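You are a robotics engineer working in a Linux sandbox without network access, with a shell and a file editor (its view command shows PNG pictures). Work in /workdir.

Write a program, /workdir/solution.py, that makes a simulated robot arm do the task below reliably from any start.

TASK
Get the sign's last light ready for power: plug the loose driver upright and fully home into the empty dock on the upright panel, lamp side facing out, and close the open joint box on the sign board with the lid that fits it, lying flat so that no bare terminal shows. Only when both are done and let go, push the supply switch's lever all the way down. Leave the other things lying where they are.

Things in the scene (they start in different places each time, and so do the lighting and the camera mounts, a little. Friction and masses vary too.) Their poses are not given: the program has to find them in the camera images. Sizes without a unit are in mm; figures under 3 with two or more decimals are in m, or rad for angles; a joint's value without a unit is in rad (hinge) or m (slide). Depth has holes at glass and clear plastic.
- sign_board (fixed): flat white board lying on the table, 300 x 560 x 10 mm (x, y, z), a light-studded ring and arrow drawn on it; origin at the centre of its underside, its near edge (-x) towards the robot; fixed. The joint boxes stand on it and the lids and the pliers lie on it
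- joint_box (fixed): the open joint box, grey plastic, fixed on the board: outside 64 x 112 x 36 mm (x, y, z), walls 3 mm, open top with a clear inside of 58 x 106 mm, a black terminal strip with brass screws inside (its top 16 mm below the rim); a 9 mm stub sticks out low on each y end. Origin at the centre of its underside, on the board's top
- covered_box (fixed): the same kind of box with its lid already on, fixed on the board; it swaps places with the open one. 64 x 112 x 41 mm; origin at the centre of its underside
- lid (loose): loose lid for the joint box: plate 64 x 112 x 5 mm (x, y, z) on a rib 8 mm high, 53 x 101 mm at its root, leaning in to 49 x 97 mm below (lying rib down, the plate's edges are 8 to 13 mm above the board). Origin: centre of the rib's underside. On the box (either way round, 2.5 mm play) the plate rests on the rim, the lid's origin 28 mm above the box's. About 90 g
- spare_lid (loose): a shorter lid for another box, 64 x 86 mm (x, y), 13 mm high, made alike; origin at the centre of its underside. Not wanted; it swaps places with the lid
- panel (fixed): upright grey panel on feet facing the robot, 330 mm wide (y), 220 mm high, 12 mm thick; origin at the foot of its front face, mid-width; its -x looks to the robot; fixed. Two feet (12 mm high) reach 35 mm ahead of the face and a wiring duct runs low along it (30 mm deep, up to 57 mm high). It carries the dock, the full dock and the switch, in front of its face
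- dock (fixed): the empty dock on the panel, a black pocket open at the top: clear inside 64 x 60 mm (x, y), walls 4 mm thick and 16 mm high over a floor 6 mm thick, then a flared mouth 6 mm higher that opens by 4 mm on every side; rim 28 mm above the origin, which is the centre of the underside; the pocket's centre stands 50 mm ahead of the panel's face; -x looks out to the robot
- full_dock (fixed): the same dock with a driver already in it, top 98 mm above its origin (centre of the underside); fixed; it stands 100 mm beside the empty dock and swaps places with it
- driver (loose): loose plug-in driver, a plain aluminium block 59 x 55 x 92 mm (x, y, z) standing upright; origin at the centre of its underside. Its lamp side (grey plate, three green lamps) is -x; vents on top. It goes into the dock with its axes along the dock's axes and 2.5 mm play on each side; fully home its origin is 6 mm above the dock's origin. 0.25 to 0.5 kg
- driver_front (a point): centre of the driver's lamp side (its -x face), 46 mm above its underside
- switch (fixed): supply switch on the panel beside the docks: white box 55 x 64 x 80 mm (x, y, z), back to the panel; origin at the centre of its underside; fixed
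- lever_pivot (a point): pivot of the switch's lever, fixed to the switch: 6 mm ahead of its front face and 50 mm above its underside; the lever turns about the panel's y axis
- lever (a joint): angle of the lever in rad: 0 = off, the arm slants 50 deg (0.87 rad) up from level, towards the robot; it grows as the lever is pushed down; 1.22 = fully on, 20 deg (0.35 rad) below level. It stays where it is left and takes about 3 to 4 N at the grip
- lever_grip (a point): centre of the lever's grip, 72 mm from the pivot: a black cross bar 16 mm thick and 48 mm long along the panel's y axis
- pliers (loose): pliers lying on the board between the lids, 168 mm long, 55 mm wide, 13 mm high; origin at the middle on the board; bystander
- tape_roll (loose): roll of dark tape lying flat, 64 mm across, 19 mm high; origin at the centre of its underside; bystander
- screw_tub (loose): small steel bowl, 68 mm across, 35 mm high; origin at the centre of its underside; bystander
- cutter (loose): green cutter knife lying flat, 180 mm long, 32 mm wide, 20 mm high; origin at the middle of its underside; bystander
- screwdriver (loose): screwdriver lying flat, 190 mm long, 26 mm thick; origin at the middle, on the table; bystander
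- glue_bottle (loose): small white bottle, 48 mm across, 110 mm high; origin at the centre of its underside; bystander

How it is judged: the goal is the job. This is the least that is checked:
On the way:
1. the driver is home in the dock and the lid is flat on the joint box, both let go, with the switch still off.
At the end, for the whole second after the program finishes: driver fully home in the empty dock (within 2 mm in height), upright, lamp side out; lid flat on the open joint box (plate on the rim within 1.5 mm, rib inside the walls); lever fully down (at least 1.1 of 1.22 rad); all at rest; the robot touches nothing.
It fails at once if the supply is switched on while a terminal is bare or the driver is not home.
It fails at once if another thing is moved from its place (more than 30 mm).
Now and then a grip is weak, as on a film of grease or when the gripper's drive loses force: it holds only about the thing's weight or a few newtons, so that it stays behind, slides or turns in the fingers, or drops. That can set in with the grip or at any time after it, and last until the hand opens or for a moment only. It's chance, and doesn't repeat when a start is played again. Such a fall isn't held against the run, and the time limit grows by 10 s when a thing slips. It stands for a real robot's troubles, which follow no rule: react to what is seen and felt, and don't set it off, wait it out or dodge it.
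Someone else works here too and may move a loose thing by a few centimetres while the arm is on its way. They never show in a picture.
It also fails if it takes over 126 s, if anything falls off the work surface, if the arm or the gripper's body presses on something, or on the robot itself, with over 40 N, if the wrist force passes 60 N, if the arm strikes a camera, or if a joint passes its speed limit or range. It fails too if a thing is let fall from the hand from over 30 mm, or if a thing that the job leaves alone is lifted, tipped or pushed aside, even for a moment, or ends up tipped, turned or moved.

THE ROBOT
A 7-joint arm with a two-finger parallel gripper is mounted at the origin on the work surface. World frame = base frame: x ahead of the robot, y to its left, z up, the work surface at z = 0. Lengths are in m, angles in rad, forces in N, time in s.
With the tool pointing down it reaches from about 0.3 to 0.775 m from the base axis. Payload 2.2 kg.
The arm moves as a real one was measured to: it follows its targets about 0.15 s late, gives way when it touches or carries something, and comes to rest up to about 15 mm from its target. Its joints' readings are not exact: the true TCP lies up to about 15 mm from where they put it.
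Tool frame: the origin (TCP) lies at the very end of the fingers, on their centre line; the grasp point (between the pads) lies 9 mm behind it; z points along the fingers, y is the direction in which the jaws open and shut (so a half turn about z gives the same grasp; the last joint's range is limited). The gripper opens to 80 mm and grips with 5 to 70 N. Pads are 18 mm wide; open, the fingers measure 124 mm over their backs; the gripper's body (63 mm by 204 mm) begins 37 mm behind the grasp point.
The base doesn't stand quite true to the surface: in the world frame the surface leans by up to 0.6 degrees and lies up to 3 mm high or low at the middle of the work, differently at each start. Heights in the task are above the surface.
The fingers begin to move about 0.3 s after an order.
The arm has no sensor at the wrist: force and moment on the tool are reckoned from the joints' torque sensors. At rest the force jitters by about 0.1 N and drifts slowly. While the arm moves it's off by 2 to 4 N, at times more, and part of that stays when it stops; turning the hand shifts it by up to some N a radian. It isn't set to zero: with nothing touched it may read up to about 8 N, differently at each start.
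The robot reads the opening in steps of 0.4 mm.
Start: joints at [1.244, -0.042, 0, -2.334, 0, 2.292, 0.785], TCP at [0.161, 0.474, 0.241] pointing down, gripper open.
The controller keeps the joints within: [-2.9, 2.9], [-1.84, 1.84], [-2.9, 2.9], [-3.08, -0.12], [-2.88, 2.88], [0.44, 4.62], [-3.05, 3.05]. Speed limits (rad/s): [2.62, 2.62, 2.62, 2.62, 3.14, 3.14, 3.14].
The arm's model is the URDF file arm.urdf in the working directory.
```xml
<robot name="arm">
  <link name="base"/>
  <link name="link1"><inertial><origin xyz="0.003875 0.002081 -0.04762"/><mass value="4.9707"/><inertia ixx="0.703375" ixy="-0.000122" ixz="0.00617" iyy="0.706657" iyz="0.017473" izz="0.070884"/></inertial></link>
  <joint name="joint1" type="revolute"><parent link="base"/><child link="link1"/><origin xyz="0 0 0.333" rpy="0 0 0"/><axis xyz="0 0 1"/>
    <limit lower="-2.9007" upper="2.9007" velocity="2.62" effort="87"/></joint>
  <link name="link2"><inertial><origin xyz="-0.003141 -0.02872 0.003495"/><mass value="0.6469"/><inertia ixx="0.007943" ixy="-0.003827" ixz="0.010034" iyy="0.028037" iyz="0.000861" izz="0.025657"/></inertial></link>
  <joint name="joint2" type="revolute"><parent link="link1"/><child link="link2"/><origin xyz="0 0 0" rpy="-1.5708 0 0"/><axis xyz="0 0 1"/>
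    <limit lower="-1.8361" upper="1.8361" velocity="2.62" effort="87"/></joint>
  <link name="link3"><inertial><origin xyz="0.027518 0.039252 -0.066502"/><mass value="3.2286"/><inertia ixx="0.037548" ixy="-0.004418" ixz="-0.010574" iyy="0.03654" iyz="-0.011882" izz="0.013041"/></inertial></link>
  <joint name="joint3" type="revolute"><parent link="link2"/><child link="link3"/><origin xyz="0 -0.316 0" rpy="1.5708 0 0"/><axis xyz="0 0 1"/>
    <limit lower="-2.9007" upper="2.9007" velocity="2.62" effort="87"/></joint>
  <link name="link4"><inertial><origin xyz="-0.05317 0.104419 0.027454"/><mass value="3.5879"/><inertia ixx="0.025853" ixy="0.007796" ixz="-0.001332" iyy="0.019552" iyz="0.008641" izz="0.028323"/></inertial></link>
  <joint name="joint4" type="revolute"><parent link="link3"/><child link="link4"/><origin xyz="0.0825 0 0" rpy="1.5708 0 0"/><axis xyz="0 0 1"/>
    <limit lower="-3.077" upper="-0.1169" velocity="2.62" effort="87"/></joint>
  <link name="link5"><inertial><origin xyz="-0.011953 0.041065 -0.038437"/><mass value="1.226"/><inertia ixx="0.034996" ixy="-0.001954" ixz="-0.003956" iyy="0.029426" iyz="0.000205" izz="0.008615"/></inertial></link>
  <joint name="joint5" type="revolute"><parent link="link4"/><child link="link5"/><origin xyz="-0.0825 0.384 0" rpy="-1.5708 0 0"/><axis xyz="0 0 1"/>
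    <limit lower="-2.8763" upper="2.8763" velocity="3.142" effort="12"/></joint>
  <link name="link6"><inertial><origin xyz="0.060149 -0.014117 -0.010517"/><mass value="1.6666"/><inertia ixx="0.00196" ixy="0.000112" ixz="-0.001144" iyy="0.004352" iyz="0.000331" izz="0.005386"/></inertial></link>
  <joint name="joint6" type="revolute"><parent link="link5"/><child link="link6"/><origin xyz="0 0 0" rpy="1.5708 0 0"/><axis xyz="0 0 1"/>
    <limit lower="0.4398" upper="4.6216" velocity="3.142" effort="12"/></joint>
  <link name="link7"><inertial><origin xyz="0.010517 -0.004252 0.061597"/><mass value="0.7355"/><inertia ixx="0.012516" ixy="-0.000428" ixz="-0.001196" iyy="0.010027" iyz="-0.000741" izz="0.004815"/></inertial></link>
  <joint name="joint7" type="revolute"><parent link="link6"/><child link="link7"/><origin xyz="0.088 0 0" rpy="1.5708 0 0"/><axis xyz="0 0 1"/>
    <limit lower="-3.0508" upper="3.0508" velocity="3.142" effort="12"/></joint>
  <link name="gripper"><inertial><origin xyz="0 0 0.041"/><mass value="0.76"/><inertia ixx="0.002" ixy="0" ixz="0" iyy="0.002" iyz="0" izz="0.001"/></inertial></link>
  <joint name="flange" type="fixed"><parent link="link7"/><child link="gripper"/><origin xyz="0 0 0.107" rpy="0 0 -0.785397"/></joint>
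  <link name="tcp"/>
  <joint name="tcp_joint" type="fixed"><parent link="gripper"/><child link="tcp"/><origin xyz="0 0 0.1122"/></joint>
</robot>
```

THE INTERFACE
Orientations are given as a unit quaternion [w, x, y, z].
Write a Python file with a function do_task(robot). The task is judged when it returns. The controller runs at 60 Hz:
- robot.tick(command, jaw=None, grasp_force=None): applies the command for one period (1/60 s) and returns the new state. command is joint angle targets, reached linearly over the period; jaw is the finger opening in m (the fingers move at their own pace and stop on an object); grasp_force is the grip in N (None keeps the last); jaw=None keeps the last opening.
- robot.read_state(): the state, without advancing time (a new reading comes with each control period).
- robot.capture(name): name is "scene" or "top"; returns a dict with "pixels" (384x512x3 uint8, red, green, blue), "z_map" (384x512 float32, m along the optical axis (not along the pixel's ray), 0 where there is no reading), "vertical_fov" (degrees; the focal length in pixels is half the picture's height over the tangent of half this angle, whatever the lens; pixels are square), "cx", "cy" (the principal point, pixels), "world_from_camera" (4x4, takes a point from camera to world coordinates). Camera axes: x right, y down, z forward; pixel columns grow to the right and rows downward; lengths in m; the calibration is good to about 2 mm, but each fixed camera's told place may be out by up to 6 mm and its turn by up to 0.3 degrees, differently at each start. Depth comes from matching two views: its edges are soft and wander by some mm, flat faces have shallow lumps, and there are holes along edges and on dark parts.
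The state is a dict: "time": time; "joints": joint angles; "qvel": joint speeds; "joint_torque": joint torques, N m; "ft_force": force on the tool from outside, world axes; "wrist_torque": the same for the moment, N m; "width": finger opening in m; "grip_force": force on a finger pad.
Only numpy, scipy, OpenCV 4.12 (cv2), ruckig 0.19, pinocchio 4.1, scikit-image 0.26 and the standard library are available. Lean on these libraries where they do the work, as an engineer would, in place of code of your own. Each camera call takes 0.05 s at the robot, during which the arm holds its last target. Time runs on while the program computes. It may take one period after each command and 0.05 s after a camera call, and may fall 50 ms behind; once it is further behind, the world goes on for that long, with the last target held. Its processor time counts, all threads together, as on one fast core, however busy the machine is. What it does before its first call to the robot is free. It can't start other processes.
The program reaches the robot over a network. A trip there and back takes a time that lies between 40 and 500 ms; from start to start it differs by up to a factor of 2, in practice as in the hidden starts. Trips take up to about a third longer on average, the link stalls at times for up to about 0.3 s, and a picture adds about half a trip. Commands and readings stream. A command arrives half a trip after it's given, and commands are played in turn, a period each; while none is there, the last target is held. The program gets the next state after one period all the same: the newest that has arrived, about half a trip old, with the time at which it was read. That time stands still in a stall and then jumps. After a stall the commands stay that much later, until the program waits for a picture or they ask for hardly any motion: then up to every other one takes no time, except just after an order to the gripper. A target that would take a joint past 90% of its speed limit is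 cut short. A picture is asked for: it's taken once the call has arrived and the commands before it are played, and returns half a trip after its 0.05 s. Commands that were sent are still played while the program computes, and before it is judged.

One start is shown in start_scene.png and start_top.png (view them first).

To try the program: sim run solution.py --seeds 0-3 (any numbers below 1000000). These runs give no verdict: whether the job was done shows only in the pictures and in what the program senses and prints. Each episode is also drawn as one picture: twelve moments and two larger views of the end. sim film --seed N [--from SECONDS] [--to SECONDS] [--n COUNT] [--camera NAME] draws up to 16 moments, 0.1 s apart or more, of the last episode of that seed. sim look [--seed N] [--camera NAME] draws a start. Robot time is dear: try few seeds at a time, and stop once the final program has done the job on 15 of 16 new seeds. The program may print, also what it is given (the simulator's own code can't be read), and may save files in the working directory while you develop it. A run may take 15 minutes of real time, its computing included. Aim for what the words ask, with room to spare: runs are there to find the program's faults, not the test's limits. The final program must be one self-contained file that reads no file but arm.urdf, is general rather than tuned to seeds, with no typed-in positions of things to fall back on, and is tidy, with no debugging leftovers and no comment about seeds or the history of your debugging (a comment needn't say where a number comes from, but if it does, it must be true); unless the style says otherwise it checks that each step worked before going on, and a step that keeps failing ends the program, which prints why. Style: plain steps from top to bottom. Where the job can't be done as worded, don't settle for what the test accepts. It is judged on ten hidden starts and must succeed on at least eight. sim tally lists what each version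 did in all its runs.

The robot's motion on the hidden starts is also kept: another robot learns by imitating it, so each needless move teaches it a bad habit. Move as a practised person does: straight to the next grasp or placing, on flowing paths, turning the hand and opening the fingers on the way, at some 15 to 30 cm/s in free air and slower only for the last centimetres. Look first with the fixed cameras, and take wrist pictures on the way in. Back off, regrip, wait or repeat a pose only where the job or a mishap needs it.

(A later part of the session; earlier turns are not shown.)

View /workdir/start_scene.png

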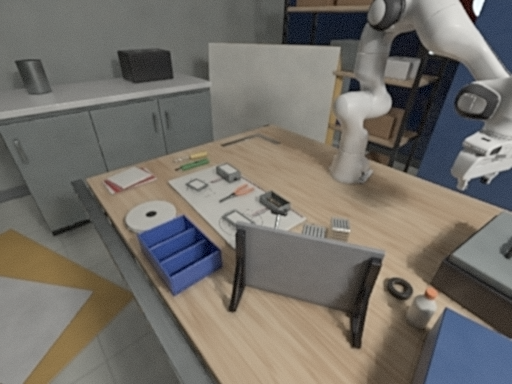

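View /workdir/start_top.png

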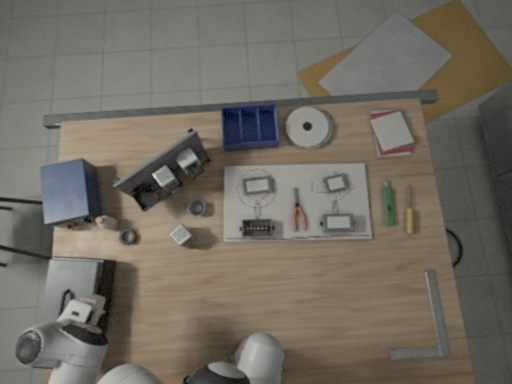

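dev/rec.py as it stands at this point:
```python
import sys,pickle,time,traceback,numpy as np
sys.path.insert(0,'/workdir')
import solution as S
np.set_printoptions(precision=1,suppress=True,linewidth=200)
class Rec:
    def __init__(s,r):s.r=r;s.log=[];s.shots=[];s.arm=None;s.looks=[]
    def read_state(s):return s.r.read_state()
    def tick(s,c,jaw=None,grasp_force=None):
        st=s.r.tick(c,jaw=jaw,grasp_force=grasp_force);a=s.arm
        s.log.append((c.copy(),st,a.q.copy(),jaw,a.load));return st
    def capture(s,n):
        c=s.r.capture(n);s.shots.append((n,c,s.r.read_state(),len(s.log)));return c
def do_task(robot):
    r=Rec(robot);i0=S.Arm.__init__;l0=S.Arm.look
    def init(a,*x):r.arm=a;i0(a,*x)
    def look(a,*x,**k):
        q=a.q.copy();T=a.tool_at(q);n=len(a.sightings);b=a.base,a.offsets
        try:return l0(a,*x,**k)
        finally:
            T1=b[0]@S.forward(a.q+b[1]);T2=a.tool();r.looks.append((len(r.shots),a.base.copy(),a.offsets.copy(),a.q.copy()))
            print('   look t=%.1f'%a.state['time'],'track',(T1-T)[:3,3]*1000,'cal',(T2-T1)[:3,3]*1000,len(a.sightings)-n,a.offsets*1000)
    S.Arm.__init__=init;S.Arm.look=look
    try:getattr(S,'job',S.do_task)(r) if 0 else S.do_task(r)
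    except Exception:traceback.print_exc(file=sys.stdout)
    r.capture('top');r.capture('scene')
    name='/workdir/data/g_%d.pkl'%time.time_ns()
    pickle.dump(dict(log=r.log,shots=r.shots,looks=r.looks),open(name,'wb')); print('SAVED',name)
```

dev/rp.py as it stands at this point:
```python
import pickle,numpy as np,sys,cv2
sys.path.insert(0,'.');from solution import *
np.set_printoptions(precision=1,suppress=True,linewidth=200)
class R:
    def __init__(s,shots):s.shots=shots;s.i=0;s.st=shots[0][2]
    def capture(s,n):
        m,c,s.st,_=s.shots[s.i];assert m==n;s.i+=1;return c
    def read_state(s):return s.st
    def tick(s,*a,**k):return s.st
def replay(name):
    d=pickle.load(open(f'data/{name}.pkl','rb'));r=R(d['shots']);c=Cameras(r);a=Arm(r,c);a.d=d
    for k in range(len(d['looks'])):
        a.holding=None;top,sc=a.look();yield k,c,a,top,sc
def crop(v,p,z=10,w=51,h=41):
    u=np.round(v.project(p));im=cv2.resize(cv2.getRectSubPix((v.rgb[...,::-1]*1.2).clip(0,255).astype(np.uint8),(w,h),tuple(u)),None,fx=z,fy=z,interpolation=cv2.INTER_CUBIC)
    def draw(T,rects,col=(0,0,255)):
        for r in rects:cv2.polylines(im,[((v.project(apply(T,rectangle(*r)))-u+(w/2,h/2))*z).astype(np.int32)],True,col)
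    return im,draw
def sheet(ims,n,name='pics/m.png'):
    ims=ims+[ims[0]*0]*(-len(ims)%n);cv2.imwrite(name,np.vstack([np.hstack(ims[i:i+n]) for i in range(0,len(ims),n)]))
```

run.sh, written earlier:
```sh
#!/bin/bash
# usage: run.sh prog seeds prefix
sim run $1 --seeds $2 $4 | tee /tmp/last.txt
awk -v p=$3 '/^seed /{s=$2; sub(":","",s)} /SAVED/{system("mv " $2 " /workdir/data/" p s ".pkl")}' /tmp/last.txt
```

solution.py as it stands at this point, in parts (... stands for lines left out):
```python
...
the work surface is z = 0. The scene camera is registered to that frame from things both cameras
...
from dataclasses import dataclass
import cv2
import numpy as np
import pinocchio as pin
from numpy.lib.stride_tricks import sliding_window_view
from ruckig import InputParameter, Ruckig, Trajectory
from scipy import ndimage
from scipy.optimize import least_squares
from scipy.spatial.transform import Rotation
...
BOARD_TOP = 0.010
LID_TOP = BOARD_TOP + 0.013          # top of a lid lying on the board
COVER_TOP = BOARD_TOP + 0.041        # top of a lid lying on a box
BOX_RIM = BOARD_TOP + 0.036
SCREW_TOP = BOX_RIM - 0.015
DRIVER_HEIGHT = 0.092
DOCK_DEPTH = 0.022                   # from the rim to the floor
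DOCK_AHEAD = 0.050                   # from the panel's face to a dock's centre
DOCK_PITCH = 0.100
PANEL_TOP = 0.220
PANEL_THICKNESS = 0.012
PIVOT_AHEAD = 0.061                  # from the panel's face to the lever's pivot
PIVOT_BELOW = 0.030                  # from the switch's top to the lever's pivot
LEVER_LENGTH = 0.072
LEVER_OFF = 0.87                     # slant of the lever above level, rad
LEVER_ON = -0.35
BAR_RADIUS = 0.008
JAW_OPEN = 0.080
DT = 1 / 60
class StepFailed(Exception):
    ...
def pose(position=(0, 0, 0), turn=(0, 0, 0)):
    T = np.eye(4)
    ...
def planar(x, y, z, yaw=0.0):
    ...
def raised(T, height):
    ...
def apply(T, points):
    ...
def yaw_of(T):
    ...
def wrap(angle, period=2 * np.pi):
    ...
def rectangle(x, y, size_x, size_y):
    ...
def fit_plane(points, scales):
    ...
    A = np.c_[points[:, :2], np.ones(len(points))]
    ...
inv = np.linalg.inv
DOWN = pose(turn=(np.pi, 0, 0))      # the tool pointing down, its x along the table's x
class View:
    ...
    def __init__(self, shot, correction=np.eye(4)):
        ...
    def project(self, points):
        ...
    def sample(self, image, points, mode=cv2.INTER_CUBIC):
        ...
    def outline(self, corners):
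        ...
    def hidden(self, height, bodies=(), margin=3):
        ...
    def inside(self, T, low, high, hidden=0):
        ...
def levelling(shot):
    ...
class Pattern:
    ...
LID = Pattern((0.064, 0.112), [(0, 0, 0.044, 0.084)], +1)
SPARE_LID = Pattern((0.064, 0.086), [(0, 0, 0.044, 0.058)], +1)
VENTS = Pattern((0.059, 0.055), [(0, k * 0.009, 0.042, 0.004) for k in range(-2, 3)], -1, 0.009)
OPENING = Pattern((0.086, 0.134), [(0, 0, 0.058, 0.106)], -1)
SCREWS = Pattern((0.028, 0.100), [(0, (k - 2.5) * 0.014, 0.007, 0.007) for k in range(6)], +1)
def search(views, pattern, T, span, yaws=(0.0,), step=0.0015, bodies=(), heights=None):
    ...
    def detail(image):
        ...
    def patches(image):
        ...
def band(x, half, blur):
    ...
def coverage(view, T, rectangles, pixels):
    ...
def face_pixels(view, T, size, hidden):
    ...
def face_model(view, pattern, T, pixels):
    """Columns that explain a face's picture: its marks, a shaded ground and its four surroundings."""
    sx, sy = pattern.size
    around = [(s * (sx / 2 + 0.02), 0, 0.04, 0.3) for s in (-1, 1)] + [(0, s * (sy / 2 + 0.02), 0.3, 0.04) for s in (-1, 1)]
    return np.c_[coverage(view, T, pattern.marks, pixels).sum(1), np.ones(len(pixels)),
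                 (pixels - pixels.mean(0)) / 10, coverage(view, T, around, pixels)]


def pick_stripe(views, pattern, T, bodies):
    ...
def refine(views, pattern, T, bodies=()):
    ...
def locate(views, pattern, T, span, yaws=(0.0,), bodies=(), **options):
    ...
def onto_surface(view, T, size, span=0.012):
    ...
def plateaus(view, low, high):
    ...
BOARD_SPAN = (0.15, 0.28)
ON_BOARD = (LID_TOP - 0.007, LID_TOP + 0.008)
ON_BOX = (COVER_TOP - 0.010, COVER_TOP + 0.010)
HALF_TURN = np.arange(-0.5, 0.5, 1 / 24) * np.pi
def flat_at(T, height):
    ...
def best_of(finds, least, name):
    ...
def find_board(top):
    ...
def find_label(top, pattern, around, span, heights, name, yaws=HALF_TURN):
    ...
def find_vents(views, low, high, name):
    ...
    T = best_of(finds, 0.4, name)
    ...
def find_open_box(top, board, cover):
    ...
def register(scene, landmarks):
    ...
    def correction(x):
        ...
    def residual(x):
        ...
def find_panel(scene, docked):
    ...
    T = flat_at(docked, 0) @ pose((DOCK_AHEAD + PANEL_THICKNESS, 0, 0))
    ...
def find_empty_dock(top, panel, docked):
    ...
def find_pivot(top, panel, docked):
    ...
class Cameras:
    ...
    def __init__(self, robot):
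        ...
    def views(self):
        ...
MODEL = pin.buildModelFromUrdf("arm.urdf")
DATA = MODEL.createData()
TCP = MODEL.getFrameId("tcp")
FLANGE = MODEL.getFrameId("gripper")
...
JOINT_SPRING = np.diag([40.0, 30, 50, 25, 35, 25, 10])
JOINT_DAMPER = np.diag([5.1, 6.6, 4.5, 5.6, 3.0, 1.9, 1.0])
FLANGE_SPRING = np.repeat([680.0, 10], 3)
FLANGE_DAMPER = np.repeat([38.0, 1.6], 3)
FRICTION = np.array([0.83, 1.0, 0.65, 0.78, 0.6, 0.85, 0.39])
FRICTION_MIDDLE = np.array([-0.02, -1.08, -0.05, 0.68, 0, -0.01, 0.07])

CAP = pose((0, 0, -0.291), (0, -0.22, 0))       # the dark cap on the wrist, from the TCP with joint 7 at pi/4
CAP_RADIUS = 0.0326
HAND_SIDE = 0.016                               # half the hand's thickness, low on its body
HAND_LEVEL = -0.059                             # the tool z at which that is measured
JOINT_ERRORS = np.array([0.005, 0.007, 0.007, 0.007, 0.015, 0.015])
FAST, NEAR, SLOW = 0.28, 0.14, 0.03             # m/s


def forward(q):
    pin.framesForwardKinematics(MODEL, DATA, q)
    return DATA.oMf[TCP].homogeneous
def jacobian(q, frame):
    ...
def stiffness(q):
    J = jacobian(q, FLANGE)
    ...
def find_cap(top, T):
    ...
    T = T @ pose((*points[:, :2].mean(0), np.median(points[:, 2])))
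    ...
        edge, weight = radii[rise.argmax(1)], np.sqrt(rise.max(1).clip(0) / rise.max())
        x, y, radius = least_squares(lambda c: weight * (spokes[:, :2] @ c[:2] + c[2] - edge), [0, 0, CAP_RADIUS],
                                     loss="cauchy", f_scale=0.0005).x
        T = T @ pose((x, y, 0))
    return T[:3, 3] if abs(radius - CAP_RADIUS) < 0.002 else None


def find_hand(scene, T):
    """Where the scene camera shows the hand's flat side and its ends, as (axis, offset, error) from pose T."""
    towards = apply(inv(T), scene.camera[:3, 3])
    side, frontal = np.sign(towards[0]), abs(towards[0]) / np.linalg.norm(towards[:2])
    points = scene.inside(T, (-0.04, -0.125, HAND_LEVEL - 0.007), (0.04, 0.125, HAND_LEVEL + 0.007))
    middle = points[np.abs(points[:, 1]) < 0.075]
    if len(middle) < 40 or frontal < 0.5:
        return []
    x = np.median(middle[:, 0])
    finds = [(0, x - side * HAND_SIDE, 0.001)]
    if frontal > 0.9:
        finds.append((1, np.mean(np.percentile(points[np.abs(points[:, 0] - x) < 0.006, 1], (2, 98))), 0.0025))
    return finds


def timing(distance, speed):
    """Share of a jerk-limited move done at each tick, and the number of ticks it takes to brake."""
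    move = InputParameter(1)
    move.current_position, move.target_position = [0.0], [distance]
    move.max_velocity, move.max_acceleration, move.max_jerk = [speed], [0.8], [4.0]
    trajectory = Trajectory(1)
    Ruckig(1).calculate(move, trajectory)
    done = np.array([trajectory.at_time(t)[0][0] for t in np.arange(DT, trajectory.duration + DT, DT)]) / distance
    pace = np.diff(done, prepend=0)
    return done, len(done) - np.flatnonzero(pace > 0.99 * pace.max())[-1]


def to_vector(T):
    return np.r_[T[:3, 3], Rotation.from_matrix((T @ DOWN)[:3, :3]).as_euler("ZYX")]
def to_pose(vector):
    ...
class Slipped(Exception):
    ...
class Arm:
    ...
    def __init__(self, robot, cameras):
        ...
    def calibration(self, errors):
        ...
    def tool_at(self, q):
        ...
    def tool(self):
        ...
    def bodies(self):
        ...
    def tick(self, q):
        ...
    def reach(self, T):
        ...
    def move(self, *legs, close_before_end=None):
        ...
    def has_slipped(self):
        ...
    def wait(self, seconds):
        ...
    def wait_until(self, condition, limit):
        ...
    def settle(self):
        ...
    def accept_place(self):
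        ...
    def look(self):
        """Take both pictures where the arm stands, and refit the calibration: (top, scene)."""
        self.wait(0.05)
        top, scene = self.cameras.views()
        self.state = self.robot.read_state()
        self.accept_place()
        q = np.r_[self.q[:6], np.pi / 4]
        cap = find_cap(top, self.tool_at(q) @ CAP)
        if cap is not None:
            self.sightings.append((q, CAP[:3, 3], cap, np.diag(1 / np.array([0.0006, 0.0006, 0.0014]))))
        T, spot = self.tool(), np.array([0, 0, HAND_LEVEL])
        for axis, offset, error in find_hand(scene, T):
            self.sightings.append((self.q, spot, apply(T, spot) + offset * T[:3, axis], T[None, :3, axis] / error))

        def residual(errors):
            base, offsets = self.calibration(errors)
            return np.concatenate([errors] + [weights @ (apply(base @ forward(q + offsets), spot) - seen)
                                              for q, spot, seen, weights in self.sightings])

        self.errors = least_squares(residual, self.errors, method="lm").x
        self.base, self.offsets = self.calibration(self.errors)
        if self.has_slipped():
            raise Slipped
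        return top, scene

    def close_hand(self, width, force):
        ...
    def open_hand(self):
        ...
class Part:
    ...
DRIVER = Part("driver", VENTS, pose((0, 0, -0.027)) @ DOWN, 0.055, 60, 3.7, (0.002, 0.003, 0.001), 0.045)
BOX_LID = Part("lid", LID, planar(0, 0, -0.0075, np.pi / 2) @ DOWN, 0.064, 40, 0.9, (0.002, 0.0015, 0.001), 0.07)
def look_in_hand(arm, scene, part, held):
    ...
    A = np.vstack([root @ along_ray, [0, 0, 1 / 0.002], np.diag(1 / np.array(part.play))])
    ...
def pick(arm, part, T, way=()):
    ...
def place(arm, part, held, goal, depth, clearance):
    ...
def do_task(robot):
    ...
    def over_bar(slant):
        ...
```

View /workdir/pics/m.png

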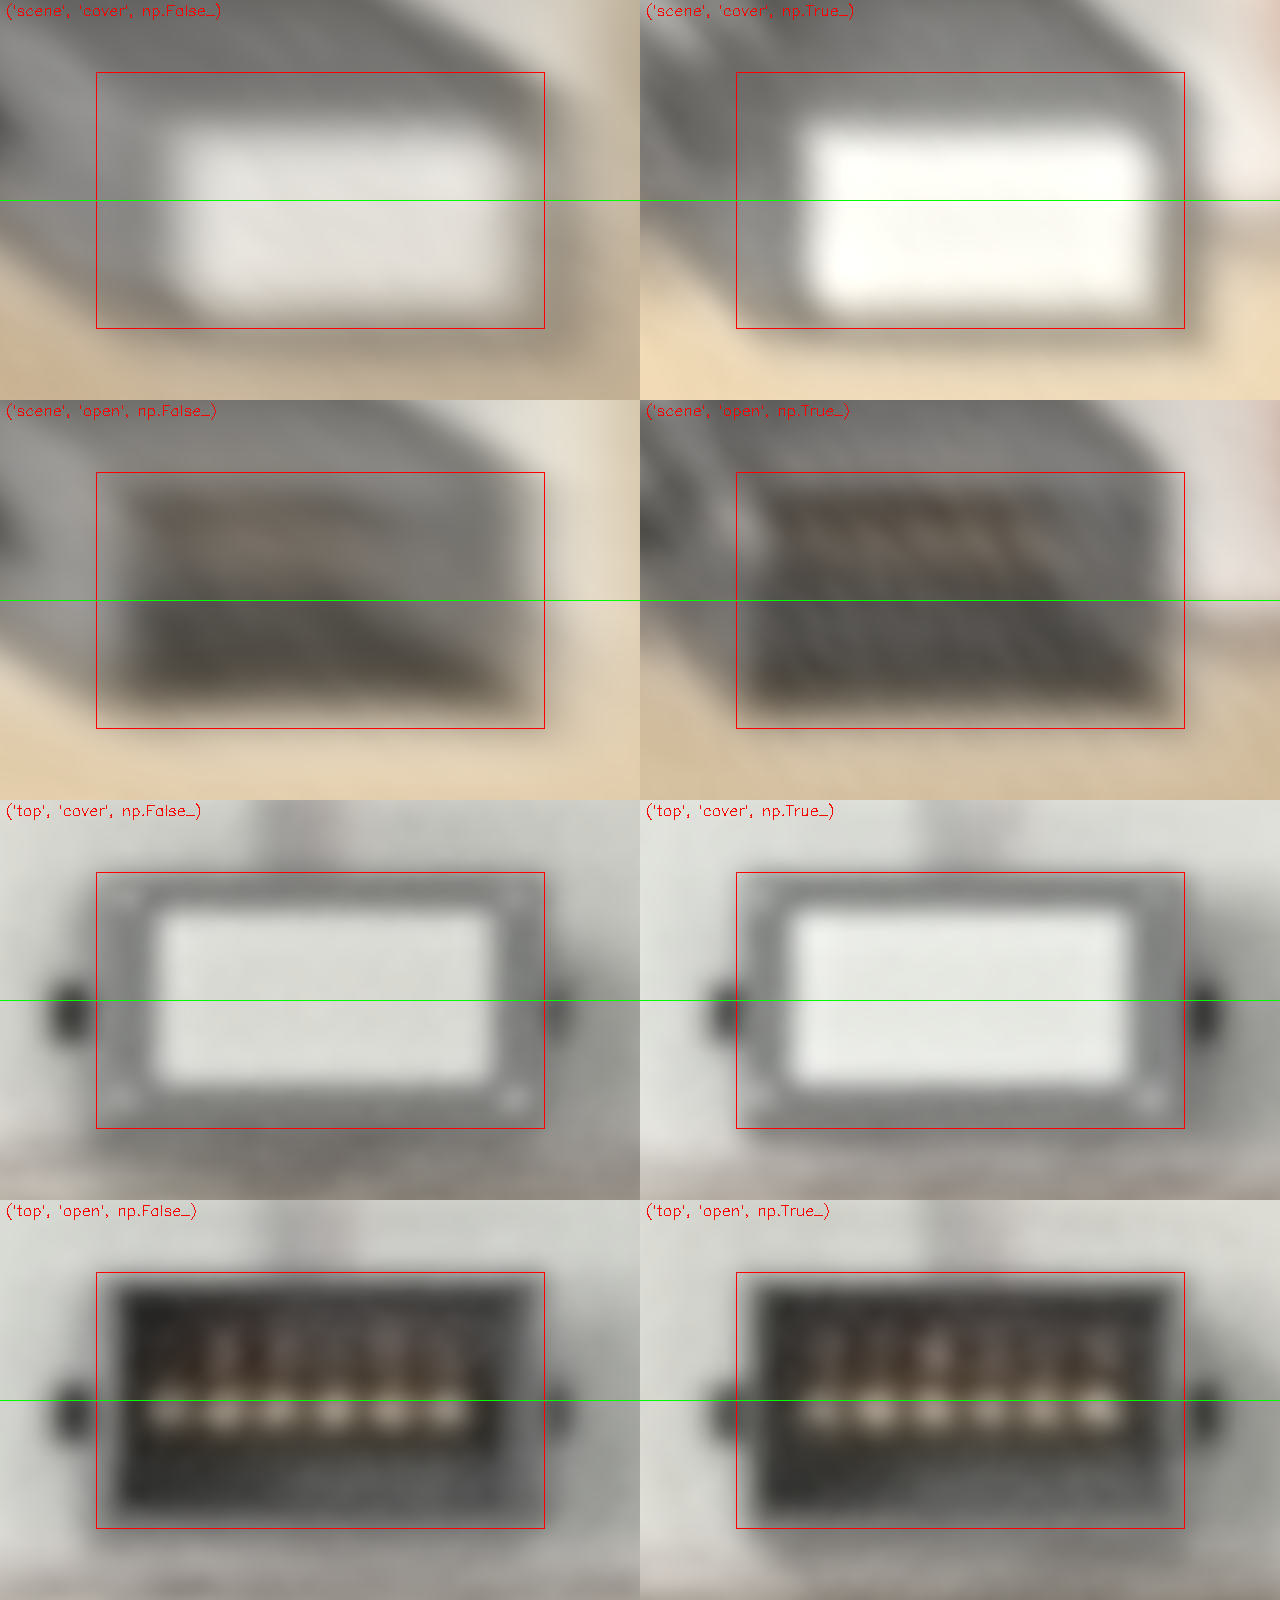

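```bash
cd /workdir; cat > dev/touch.py <<'E'
import sys;sys.path[:0]=['/workdir','/workdir/dev']
import rec,solution as S
from solution import *
def job(robot):
    c=Cameras(robot);a=Arm(robot,c)
    a.move((planar(*c.driver[:2,3],.14,.5)@DOWN,FAST));a.look()
    a.move((planar(*c.dock[:2,3],.25,.5)@DOWN,FAST));a.look()
    a.jaw=0.
    for T,z in ((c.cover,COVER_TOP),(planar(.53,-.27,0),BOARD_TOP),):
        G=planar(*T[:2,3],z,1.57)@DOWN
        a.move(*([(planar(.5,.1,.24,1)@DOWN,FAST)] if z>.02 else [(raised(a.tool(),.05),FAST)]),(raised(G,.06),FAST));a.look()
        a.move((raised(G,.008),NEAR),(raised(G,-.008),.02));a.settle()
        print('TOUCH',z,(a.tool()[2,3]-z)*1000,a.state['ft_force']);robot.log[-1][1]['touch']=z
    a.move((raised(a.tool(),.03),NEAR))
S.do_task=job
do_task=rec.do_task
E
sed -i 's/HAND_SIDE = 0.016 /HAND_SIDE = 0.019 /' solution.py; dev/run.sh dev/touch.py 5-9 t
```

```text
seed 5: ran (20.36 s, 0.69 s of it while the program computed)
  peaks (forces smoothed over 0.04 s; joint_speed as a share of its limit): {'wrist_N': 15.87, 'joint_speed': 0.42}
  printed:
       look t=4.1 track [ 0.8 -0.  -0.4] cal [-8.7 -3.9 -3.4] 3 [ -0.2   3.7  -0.1  -4.2   9.5 -28.    0. ]
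       look t=6.7 track [-0.   1.1 -1.5] cal [-1.6 -0.1  1.1] 3 [ -3.3   1.5   1.3   2.2  15.  -35.4   0. ]
       look t=10.8 track [-0.9 -0.8  1.2] cal [0.5 2.4 0.5] 2 [ -3.   -7.2   1.1  -8.2   9.7 -31.9   0. ]
    TOUCH 0.051000000000000004 4.1166300601470365 [-3.6 -1.3 12.5]
       look t=15.2 track [ 0.2  0.3 -0.7] cal [-0.5 -0.3  0.2] 2 [ -2.1  -7.5  -1.   -9.8   6.5 -29.4   0. ]
    TOUCH 0.01 4.991687312222404 [-2.7 -3.2 11.7]
    SAVED /workdir/data/g_1799218199758213688.pkl
seed 6: ran (21.12 s, 0.77 s of it while the program computed)
  peaks (forces smoothed over 0.04 s; joint_speed as a share of its limit): {'wrist_N': 15.47, 'joint_speed': 0.4}
  printed:
       look t=4.2 track [ 0.7  0.3 -0.6] cal [-10.   -7.1  -3.7] 3 [ -0.    2.9  -0.1  -5.4  -1.5 -26.1   0. ]
       look t=7.0 track [ 0.4  0.  -0.8] cal [-2.   1.5  1. ] 3 [  2.4   0.2  -1.1  -2.4   5.3 -32.8   0. ]
       look t=11.4 track [-0.8  0.2 -0.1] cal [0.8 0.2 0.3] 2 [  2.2  -2.2   0.1  -4.5   2.3 -32.5   0. ]
    TOUCH 0.051000000000000004 3.3434126734522356 [-6.2  7.  14.2]
       look t=16.0 track [ 0.6 -0.   0.4] cal [-0.3 -0.9  0.3] 2 [  2.5  -2.6  -1.3  -4.8  -1.8 -31.9   0. ]
    TOUCH 0.01 3.9891066711023484 [-7.9  7.4 14.4]
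    SAVED /workdir/data/g_1799218201977165445.pkl
seed 7: ran (20.24 s, 0.33 s of it while the program computed)
  peaks (forces smoothed over 0.04 s; joint_speed as a share of its limit): {'wrist_N': 20.17, 'joint_speed': 0.41}
  printed:
       look t=4.1 track [ 0.7  0.4 -0.7] cal [-10.7  -5.1  -2.3] 3 [ -0.    1.5   0.6  -4.9  11.1 -21.    0. ]
       look t=6.6 track [ 0.1  0.4 -1.6] cal [-1.7  1.2  0.4] 3 [  0.9   0.6   1.4  -0.8  17.  -24.9   0. ]
       look t=10.0 track [-0.4 -1.   2.6] cal [ 1.7 -0.6  0.4] 2 [  1.   -0.3   5.3  -0.9  10.5 -25.8   0. ]
    TOUCH 0.051000000000000004 3.1054045747459442 [-4.8 -2.3 14.9]
       look t=15.1 track [ 0.3  0.3 -1.3] cal [-1.   0.1 -0.7] 2 [  2.9  -1.7   1.1  -4.4   5.7 -23.    0. ]
    TOUCH 0.01 3.403772650514501 [-3.8 -0.3 12.2]
    SAVED /workdir/data/g_1799218204860937902.pkl
seed 8: ran (18.56 s, 0.71 s of it while the program computed)
  peaks (forces smoothed over 0.04 s; joint_speed as a share of its limit): {'wrist_N': 12.5, 'joint_speed': 0.4}; upsets: ['driver was moved 16 mm at 2.6 s']
  printed:
       look t=3.8 track [ 0.6  1.2 -1.1] cal [-10.1  -6.    3. ] 3 [ -1.2  -0.7  -1.8  -2.8  16.3 -36.    0. ]
       look t=6.2 track [-0.1  0.1 -0.9] cal [ 0.1 -0.2  0.1] 3 [ -3.3  -1.5   0.1   0.1  16.4 -36.6   0. ]
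       look t=10.2 track [-0.9 -0.9  0.9] cal [2.  0.3 1.7] 2 [ -1.8 -12.   -0.3 -12.2   0.7 -29.1   0. ]
    TOUCH 0.051000000000000004 3.537548166544939 [-2.1  2.5 14.4]
       look t=14.1 track [ 0.   0.2 -0.6] cal [-0.7 -0.5 -0.2] 2 [ -0.8 -11.8  -2.9 -13.4  -4.1 -26.3   0. ]
    TOUCH 0.01 3.793042110950393 [-2.7  1.2 14.2]
    SAVED /workdir/data/g_1799218201945788021.pkl
seed 9: ran (18.59 s, 0.15 s of it while the program computed)
  peaks (forces smoothed over 0.04 s; joint_speed as a share of its limit): {'wrist_N': 21.36, 'joint_speed': 0.42}; upsets: ['driver was moved 22 mm at 2.4 s']
  printed:
       look t=3.6 track [ 0.8  0.5 -0.7] cal [-2.6 -0.2 -2.9] 3 [ -0.2   4.8   0.1  -1.1  10.9 -32.1   0. ]
       look t=5.9 track [ 0.1  0.4 -1.3] cal [ 0.   0.8 -1.9] 3 [ -0.4   8.1   0.   -3.4  14.  -28.4   0. ]
       look t=10.0 track [-1.1 -0.   0.6] cal [ 0.4 -3.   1. ] 2 [  0.3   7.4  -1.4  -2.9   1.2 -25.2   0. ]
    TOUCH 0.051000000000000004 6.107476565000942 [-7.3  3.1 13.7]
       look t=14.0 track [ 0.5 -0.5  0.3] cal [-0.2 -0.4  0. ] 2 [  0.6   7.1  -2.4  -3.3  -1.1 -24.7   0. ]
    TOUCH 0.01 5.819436623772651 [-6.5  1.9 12.9]
    SAVED /workdir/data/g_1799218238462637307.pkl
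seed 5 drawn, picture: /workdir/pics/film_29_5.png
seed 6 drawn, picture: /workdir/pics/film_29_6.png
seed 7 drawn, picture: /workdir/pics/film_29_7.png
seed 8 drawn, picture: /workdir/pics/film_29_8.png
seed 9 drawn, picture: /workdir/pics/film_29_9.png
5 run
```

```bash
cd /workdir; sed -i 's/CAP = pose((0, 0, -0.291)/CAP = pose((0, 0, -0.295)/' solution.py; cat > dev/batch.py <<'E'
import sys;sys.path.insert(0,'dev');from rp import *;import solution as S
from scipy.sparse import lil_matrix
runs=[]
for n in sys.argv[1:]:
    obs=[]
    for k,c,a,top,sc in replay(n):
        q=a.q.copy();q6=np.r_[q[:6],np.pi/4];cap=find_cap(top,a.tool_at(q6)@CAP);T=a.tool();spot=np.array([0,0,HAND_LEVEL])
        if cap is not None:obs.append(('cap',q6,cap))
        for ax,off,err in find_hand(sc,T):obs.append((('side','ends')[ax],q,apply(T,spot)+off*T[:3,ax],T[:3,ax]))
        if n[0]!='t' and len(a.d['looks'])==5 and k in(1,3):
            p=DRIVER if k==1 else BOX_LID;G=T@inv(p.grasp);s_,seen=search([sc],p.pattern,G,(.012,.004 if k==1 else .012),bodies=a.bodies());seen,cov=refine([sc],p.pattern,seen,a.bodies())
            ray=sc.camera[:3,3]-seen[:3,3];lat=np.cross(ray,[0,0,1]);lat/=np.linalg.norm(lat)
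            if s_>(.6 if k==1 else .85):obs.append(('vents' if k==1 else 'lid',q,seen[:3,3],lat,inv(p.grasp)[:3,3]))
    for l in a.d['log']:
        if 'touch' in l[1]:obs.append(('touch',l[1]['joints'],l[1]['touch']))
    runs.append((n,a,obs))
G=lambda q:pin.computeGeneralizedGravity(MODEL,DATA,q).copy()
SIG=np.array([float(x) for x in '4 4 4 4 6 6'.split()])*.001
def one(g,x,a,obs):
    cam=a.cameras.top_position;B=pose(cam+x[:3]*.004,x[3:6]*.0025)@pose(-cam)@a.cameras.corrections['top'];out=[]
    for o in obs:
        d=np.r_[x[6:]*SIG+g[5:11]*.001,0];t=G(o[1]);d[1]-=g[11]*1e-4*t[1];d[3]-=g[11]*1e-4*t[3]
        T=B@forward(o[1]+d)
        if o[0]=='cap':out+=list(zip(('capx','capy','capz'),(apply(T,CAP[:3,3]+g[:3]*.001)-o[2])*1000,(.6,.6,1.3)))
        if o[0]=='side':out.append((o[0]+('F' if o[3][0]>.6 else 'L'),(apply(T,np.array([g[3]*.001,0,HAND_LEVEL]))-o[2])@o[3]*1000,1))
        if o[0]=='ends':out.append((o[0],(apply(T,np.array([0,g[4]*.001,HAND_LEVEL]))-o[2])@o[3]*1000,2))
        if o[0] in('vents','lid'):out.append((o[0],(apply(T,o[4])-o[2])@o[3]*1000,.7 if o[0]=='vents' else 1.5))
        if o[0]=='touch':out.append((o[0],(T[2,3]-o[2])*1000,.4))
    return out
def r1(g,x,a,obs):return np.r_[[v/s for _,v,s in one(g,x,a,obs)],x]
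def res(z):return np.concatenate([r1(z[:12],z[12+12*i:24+12*i],a,o) for i,(_,a,o) in enumerate(runs)]+[z[:12]/[3,3,9,9,9,2,9,9,9,30,30,2]])
z=np.zeros(12+12*len(runs));sp=lil_matrix((len(res(z)),len(z)));sp[:,:12]=1;r=0
for i,(_,a,o) in enumerate(runs):m=len(r1(z[:12],z[:12],a,o));sp[r:r+m,12+12*i:24+12*i]=1;r+=m
o=least_squares(res,z,jac_sparsity=sp,loss='soft_l1',f_scale=2,tr_options=dict(atol=1e-10,btol=1e-10));z=o.x;J=o.jac.toarray();sd=np.sqrt(np.diag(inv(J.T@J)))
print('cap',z[:3],sd[:3],'side,ends',z[3:5],sd[3:5],'mean',z[5:11],sd[5:11],'flex',z[11],sd[11]);X=z[12:].reshape(-1,12);print(X);print(X.std(0))
A={}
for i,(_,a,ob) in enumerate(runs):
    for k,v,s in one(z[:12],X[i],a,ob):A.setdefault(k,[]).append(v)
for k in A:print(k,len(A[k]),'%.2f %.2f'%(np.mean(A[k]),np.std(A[k])))
E
export OMP_NUM_THREADS=1 OPENBLAS_NUM_THREADS=1; time python dev/batch.py r0 r1 r2 r3 r4 t5 t6 t7 t8 t9
```

```text
cap [-5.6  1.2  0.4] [0.9 1.5 0.4] side,ends [-3.8 -1.9] [0.4 0.6] mean [ -1.3  10.6   5.5   3.8  12.2 -41.8] [1.6 4.  2.4 2.6 8.2 5.1] flex -0.6108030508253236 0.4962082947486295
[[ 1.5  0.3  0.2  0.4  0.2 -0.4 -0.4 -0.1  0.1  0.7  0.9  0.2]
 [-0.2  0.6  0.1  2.1  0.4  0.   0.1 -0.4  0.6 -0.9  0.8  2.2]
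 [ 1.3 -0.6  0.8  1.3 -0.5  0.  -0.1 -0.4  0.2  0.3 -0.4 -0.3]
 [ 0.4 -0.1  0.4 -0.3 -0.1 -0.1 -0.2  0.4 -0.2 -0.4 -0.2 -0.9]
 [-0.   0.4 -0.5 -0.   1.  -0.4 -0.6 -0.4 -0.2 -0.2  0.6 -0.9]
 [ 0.   0.3 -0.1  0.3 -0.2 -0.5 -0.7 -0.1 -0.  -0.4  0.2 -0.3]
 [-0.5  0.1  0.1 -1.1 -0.6  0.2  0.4  0.5  0.1  0.6 -0.5 -0.7]
 [-0.3 -0.6  0.2 -0.3 -0.1  0.4  0.5  0.4  0.4  0.5 -0.   0.8]
 [ 0.7 -0.1  1.5 -0.9  0.1 -0.2 -0.3 -1.1 -0.3 -1.2 -0.6  0.4]
 [ 1.6  0.7  0.1  0.2 -0.5 -0.2 -0.   2.3 -0.5  1.1 -0.6 -0.1]]
[0.7 0.4 0.5 0.9 0.4 0.3 0.4 0.9 0.3 0.7 0.5 0.9]
capx 41 -0.02 0.37
capy 41 0.04 0.49
capz 41 -0.00 0.80
sideF 23 -0.05 1.03
ends 23 0.00 1.83
vents 4 0.26 0.41
sideL 18 0.02 0.77
lid 3 2.02 0.98
touch 10 -0.01 0.16

real	0m5.195s
user	0m4.789s
sys	0m0.368s
```

```bash
cd /workdir; cat > dev/edge.py <<'E'
import sys;sys.path.insert(0,'dev');from rp import *
prof={'F':[],'L':[]};ims=[]
for n in sys.argv[1:]:
    o=[]
    for k,c,a,top,sc in replay(n):
        T=a.tool();N=c.corrections['top']@forward(a.q);N[:3,3]=T[:3,3]
        y,z=np.meshgrid(np.arange(-.12,.12,.001),np.arange(-.12,-.0,.0005));P=np.dstack([0*y+.016,y,z]);I=sc.sample(sc.rgb,apply(N,P))
        if k in(1,2,3):ims.append(cv2.resize(I[...,::-1].clip(0,255).astype(np.uint8),(480,240)))
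        g=np.linalg.norm(ndimage.gaussian_filter(I,(3,4,0),order=(1,0,0)),axis=2);m=(abs(z[:,0]+.046)<.010);e=z[m,0][g[m].argmax(0)];w=abs(y[0])<.085
        f=least_squares(lambda x:(x[0]*y[0]+x[1]-e)[w],[0,-.046],loss='cauchy',f_scale=.0005)
        kind='F' if T[0,0]>.6 else 'L';o.append('%s %5.1f %5.1f (%.1f)'%(kind,f.x[0]*1000,f.x[1]*1000,np.median(abs(f.fun))*1000))
        Q=sc.inside(T,(-.04,-.06,-.12),(.04,.06,-.04));p=np.array([np.median(Q[abs(Q[:,2]-z0)<.003,0]) for z0 in np.arange(-.049,-.1,-.005)])*1000;prof[kind].append(p-p[2])
    print(n,' | '.join(o))
for k in prof:print(k,np.nanmean(prof[k],0),np.nanstd(prof[k],0))
sheet(ims[:24],3)
E
python dev/edge.py r0 r1 r2 r4 t5 t6 t7 t8 t9 2>/dev/null
```

View /workdir/pics/m.png

```text
r0 F -12.4 -43.4 (0.6) | F -20.6 -43.3 (0.5) | L   7.8 -45.7 (0.7) | L  -4.8 -46.8 (1.3) | F  -8.8 -45.0 (0.3)
r1 F -15.7 -46.1 (0.5) | F -12.8 -44.0 (0.5) | L   1.7 -49.7 (1.3) | L  33.1 -47.9 (1.3) | F  10.0 -48.5 (0.4)
r2 F -34.4 -44.6 (0.5) | F -22.2 -42.8 (0.6) | L  -4.6 -47.0 (0.5) | L   6.4 -50.5 (1.0) | F  -1.7 -46.0 (0.4)
r4 F -51.4 -46.3 (0.5) | F  -0.1 -44.4 (1.6) | L   2.4 -47.3 (0.7) | L   0.2 -47.9 (0.5) | F  -2.3 -44.2 (0.4)
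t5 F   1.0 -45.1 (0.6) | F  12.1 -43.7 (0.2) | L  10.7 -45.2 (0.7) | L  16.5 -45.1 (0.8)
t6 F -20.3 -45.2 (0.2) | F  -3.0 -43.5 (0.1) | L   3.9 -45.5 (0.6) | L   1.5 -46.5 (1.5)
t7 F -27.7 -45.0 (0.3) | F -12.2 -45.2 (0.2) | L   9.6 -46.7 (0.7) | L  19.4 -48.1 (0.5)
t8 F -15.9 -46.3 (0.4) | F -10.4 -45.7 (0.1) | L  20.3 -47.1 (0.5) | L   0.6 -45.9 (1.1)
t9 F  18.7 -45.2 (0.7) | F  -8.7 -46.2 (0.3) | L  18.9 -44.8 (0.6) | L  28.0 -44.4 (0.9)
F [-5.6 -1.6  0.   0.1  0.1  0.  -0.2 -1.1 -2.1 -2.1 -0.5] [2.1 1.2 0.  0.6 0.7 0.9 1.  1.2 1.1 1.  1. ]
L [-5.6 -2.   0.   0.7  0.9  1.   0.7  0.1 -0.4 -0.4  0.9] [1.2 0.9 0.  0.6 0.8 0.9 1.3 1.3 1.4 2.1 2.2]
```

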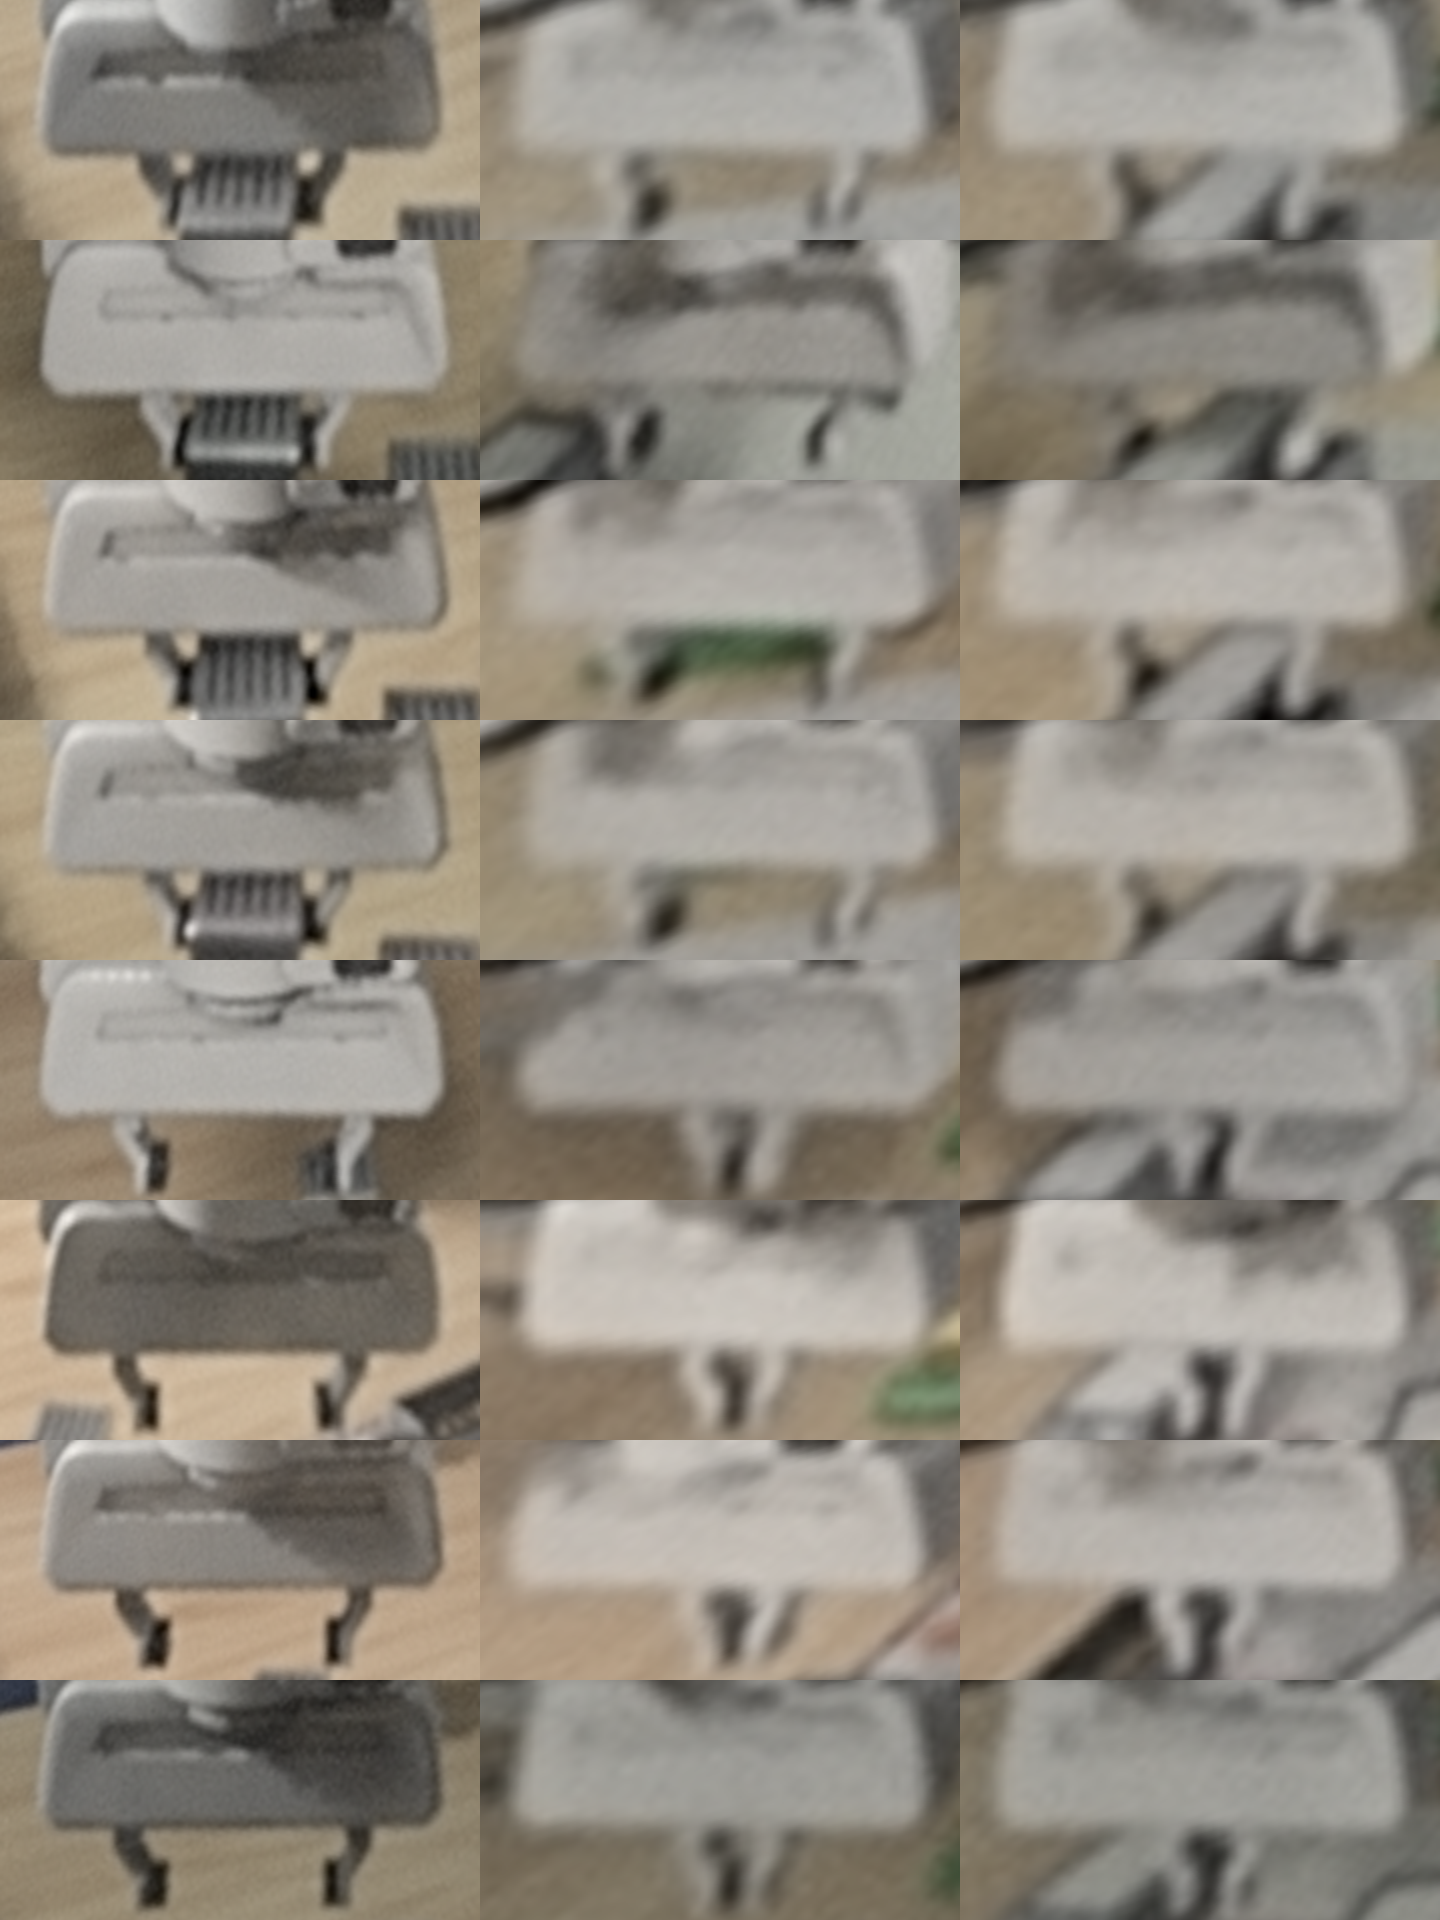

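```bash
cd /workdir; cat > dev/ed3.py <<'E'
s=open('solution.py').read()
def rep(a,b):
    global s
    assert a in s,a
    s=s.replace(a,b)
a=s.index('def find_hand(');b=s.index('def timing(')
s=s[:a]+'''def find_hand(scene, T):
    """The hand's flat side in depth, and its lower edge and far end in colour, near tool pose T.

    Each find is (a spot on the tool, a point it is seen level with, along which direction / error).
    """
    towards = apply(inv(T), scene.camera[:3, 3])
    side, far = np.sign(towards[0]), -np.sign(towards[1])
    spot = HAND_SIDE * (side, 1, 1)
    points = scene.inside(T, spot - (0.02, 0.07, 0.009), spot + (0.02, 0.07, 0.009))
    if len(points) < 40 or abs(towards[0]) < 0.6 * abs(towards[1]):
        return []
    finds = [(spot, apply(T, np.r_[np.median(points[:, 0]), spot[1:]]), T[:3, 0] / 0.001)]
    T = T @ pose((np.median(points[:, 0]) - spot[0], 0, 0))
    across = np.arange(-0.012, 0.012, 0.00025)
    for spot, along, length, out in ((HAND_EDGE * (side, 1, 1), 1, 0.16, 2), (HAND_END * (side, far, 1), 2, 0.014, 1)):
        grid = spot + across[:, None] * np.eye(3)[out] + np.linspace(-0.5, 0.5, 24)[:, None, None] * length * np.eye(3)[along]
        change = np.linalg.norm(ndimage.gaussian_filter1d(scene.sample(scene.rgb, apply(T, grid)), 6, axis=1, order=1), axis=2)
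        seen = apply(T, spot + np.median(across[change.argmax(1)]) * np.eye(3)[out])
        normal = np.cross(seen - scene.camera[:3, 3], T[:3, along])
        finds.append((spot, seen, normal / np.linalg.norm(normal) / 0.001))
    return finds


'''+s[b:]
a=s.index('HAND_SIDE = ');b=s.index('JOINT_ERRORS =')
s=s[:a]+'''HAND_SIDE = np.array([0.016, 0, -0.068])        # spots on the hand's body, in the tool frame
HAND_EDGE = np.array([0.016, 0, -0.046])
HAND_END = np.array([0.014, 0.099, -0.064])
'''+s[b:]
rep('''        T, spot = self.tool(), np.array([0, 0, HAND_LEVEL])
        for axis, offset, error in find_hand(scene, T):
            self.sightings.append((self.q, spot, apply(T, spot) + offset * T[:3, axis], T[None, :3, axis] / error))
''','''        self.sightings += [(self.q, spot, seen, weight[None]) for spot, seen, weight in find_hand(scene, self.tool())]
''')
rep("CAP = pose((0, 0,","CAP = pose((0.005, 0,")
rep('''np.ones(len(pixels)),
                 (pixels - pixels.mean(0)) / 10, coverage(view, T, around, pixels)]''','''np.ones(len(pixels)),
                 (pixels - pixels.mean(0)) / 10, coverage(view, T, around, pixels)]''')
open('solution.py','w').write(s)
s=open('dev/batch.py').read()
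rep(";spot=np.array([0,0,HAND_LEVEL])","")
rep("for ax,off,err in find_hand(sc,T):obs.append((('side','ends')[ax],q,apply(T,spot)+off*T[:3,ax],T[:3,ax]))","""kind='F' if T[0,0]>.6 else 'L'
        for nm,(spot,seen,w) in zip(('side','edge','end'),find_hand(sc,T)):obs.append((nm,q,seen,w/1000*(np.sign(w@T[:3,1]) if nm=='end' else 1),spot,kind))
        y,z=np.meshgrid(np.arange(-.085,.085,.001),np.arange(-.06,-.03,.0005));I=sc.sample(sc.rgb,apply(T,np.dstack([0*y+.016,y,z])))
        e=z[:,0][np.linalg.norm(ndimage.gaussian_filter(I,(3,4,0),order=(1,0,0)),axis=2).argmax(0)]
        f=least_squares(lambda x:(x[0]*y[0]+x[1]-e),[0,-.046],loss='cauchy',f_scale=.0005);nn=np.cross(T[:3,1]+f.x[0]*T[:3,2],sc.camera[:3,3]-apply(T,HAND_EDGE));obs.append(('slope',q,nn/np.linalg.norm(nn),kind))
        Q=sc.inside(T,(0,-.08,-.075),(.035,.08,-.058));w=fit_plane(Q[:,[1,2,0]],(.005,.003));obs.append(('yaw',q,T[:3,0]-w[0]*T[:3,1],kind))""")
a=s.index("        if o[0]=='side'");b=s.index("        if o[0] in('vents'")
s=s[:a]+'''        if o[0]=='side':out.append((o[0]+o[5],(apply(T,o[4]+[g[3]*.001,0,0])-o[2])@o[3]*1000,1))
        if o[0]=='edge':out.append((o[0]+o[5],(apply(T,o[4]+[g[12]*.001,0,g[13]*.001])-o[2])@o[3]*1000,1))
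        if o[0]=='end':out.append((o[0]+o[5]+'+-'[int(o[4][1]<0)],(apply(T,o[4]+[g[14]*.001,g[4]*.001*np.sign(o[4][1]),0])-o[2])@o[3]*1000,1))
        if o[0] in('slope','yaw'):out.append((o[0]+o[3],T[:3,1]@o[2]*1000,10))
'''+s[b:]
rep("g[5:11]*.001,0]","g[5:11]*.001,g[15]*.001]");rep("(12+12*len","(16+12*len");s=s.replace("z[:12],z[:12]","z[:16],z[:12]").replace("r1(z[:12],z[12+","r1(z[:16],z[12+").replace("12+12*i:24+12*i","16+12*i:28+12*i").replace("sp[:,:12]","sp[:,:16]").replace("z[:12]/[3,3,9,9,9,2,9,9,9,30,30,2]","z[:16]/[9,3,9,9,9,4,6,6,6,20,20,.01,3,9,3,10]").replace("X=z[12:]","print('edge',z[12:14],'endx',z[14],'d7',z[15]);X=z[16:]").replace("one(z[:12]","one(z[:16]")
open('dev/batch.py','w').write(s)
E
python dev/ed3.py; export OMP_NUM_THREADS=1 OPENBLAS_NUM_THREADS=1; time python dev/batch.py r0 r1 r2 r3 r4 t5 t6 t7 t8 t9
```

```text
cap [-10.1  -0.6   0.5] [0.6 0.6 0.4] side,ends [ 0.7 -2.6] [0.3 0.6] mean [ -1.    4.9   2.    1.8  20.5 -46.6] [2.  2.1 2.2 2.1 3.7 4. ] flex 8.05182471310542e-05 0.009997373768525318
edge [ 1.5 -2. ] endx 8.217550088318767 d7 22.101440637047183
[[ 1.3  0.5  0.1  0.3 -0.2 -0.3 -0.3 -0.  -0.2  0.5 -0.   0.3]
 [-0.1  0.6  0.3  2.3  0.6  0.2  0.4 -0.   0.1 -0.9  0.9  2.4]
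 [ 1.3 -0.3  0.8  0.8 -0.4  0.1  0.2 -0.3  0.2  0.4  0.4 -0.1]
 [ 0.5 -0.3  0.9  0.2  0.3 -0.  -0.1  0.3  0.1 -0.4  0.5 -1.2]
 [-0.1  0.5 -0.7 -0.4  0.9 -0.4 -0.6 -0.6  0.3 -0.   0.7 -0.6]
 [ 0.3  0.2 -0.3  0.5  0.2 -0.5 -0.7 -0.1  0.3 -0.1  0.2 -0.2]
 [-0.6  0.2 -0.  -1.1 -0.8  0.2  0.4  0.5  0.1  0.4 -0.7 -0.5]
 [-0.5 -0.5  0.1 -0.2 -0.5  0.4  0.5  0.3  0.   0.1 -1.   0.4]
 [ 0.5 -0.2  1.3 -0.3 -0.1 -0.2 -0.4 -1.5 -0.5 -1.2 -0.8 -0.3]
 [ 1.6  0.3  0.1  0.7 -0.3  0.1  0.2  2.4 -0.3  1.5  0.  -0. ]]
[0.8 0.4 0.6 0.9 0.5 0.3 0.4 0.9 0.3 0.7 0.6 0.9]
capx 41 -0.05 0.51
capy 41 0.06 0.57
capz 41 0.01 0.91
sideF 23 -0.16 0.77
edgeF 23 -0.14 0.82
endF- 13 -0.09 1.44
slopeF 23 -2.65 7.47
yawF 23 -3.08 6.71
vents 4 0.89 1.38
sideL 18 0.16 0.65
edgeL 18 0.16 0.77
endL- 18 0.25 1.28
slopeL 18 -1.42 11.50
yawL 18 1.31 19.32
lid 3 0.31 0.86
endF+ 10 0.56 1.81
touch 10 -0.00 0.18

real	0m8.163s
user	0m7.661s
sys	0m0.400s
```

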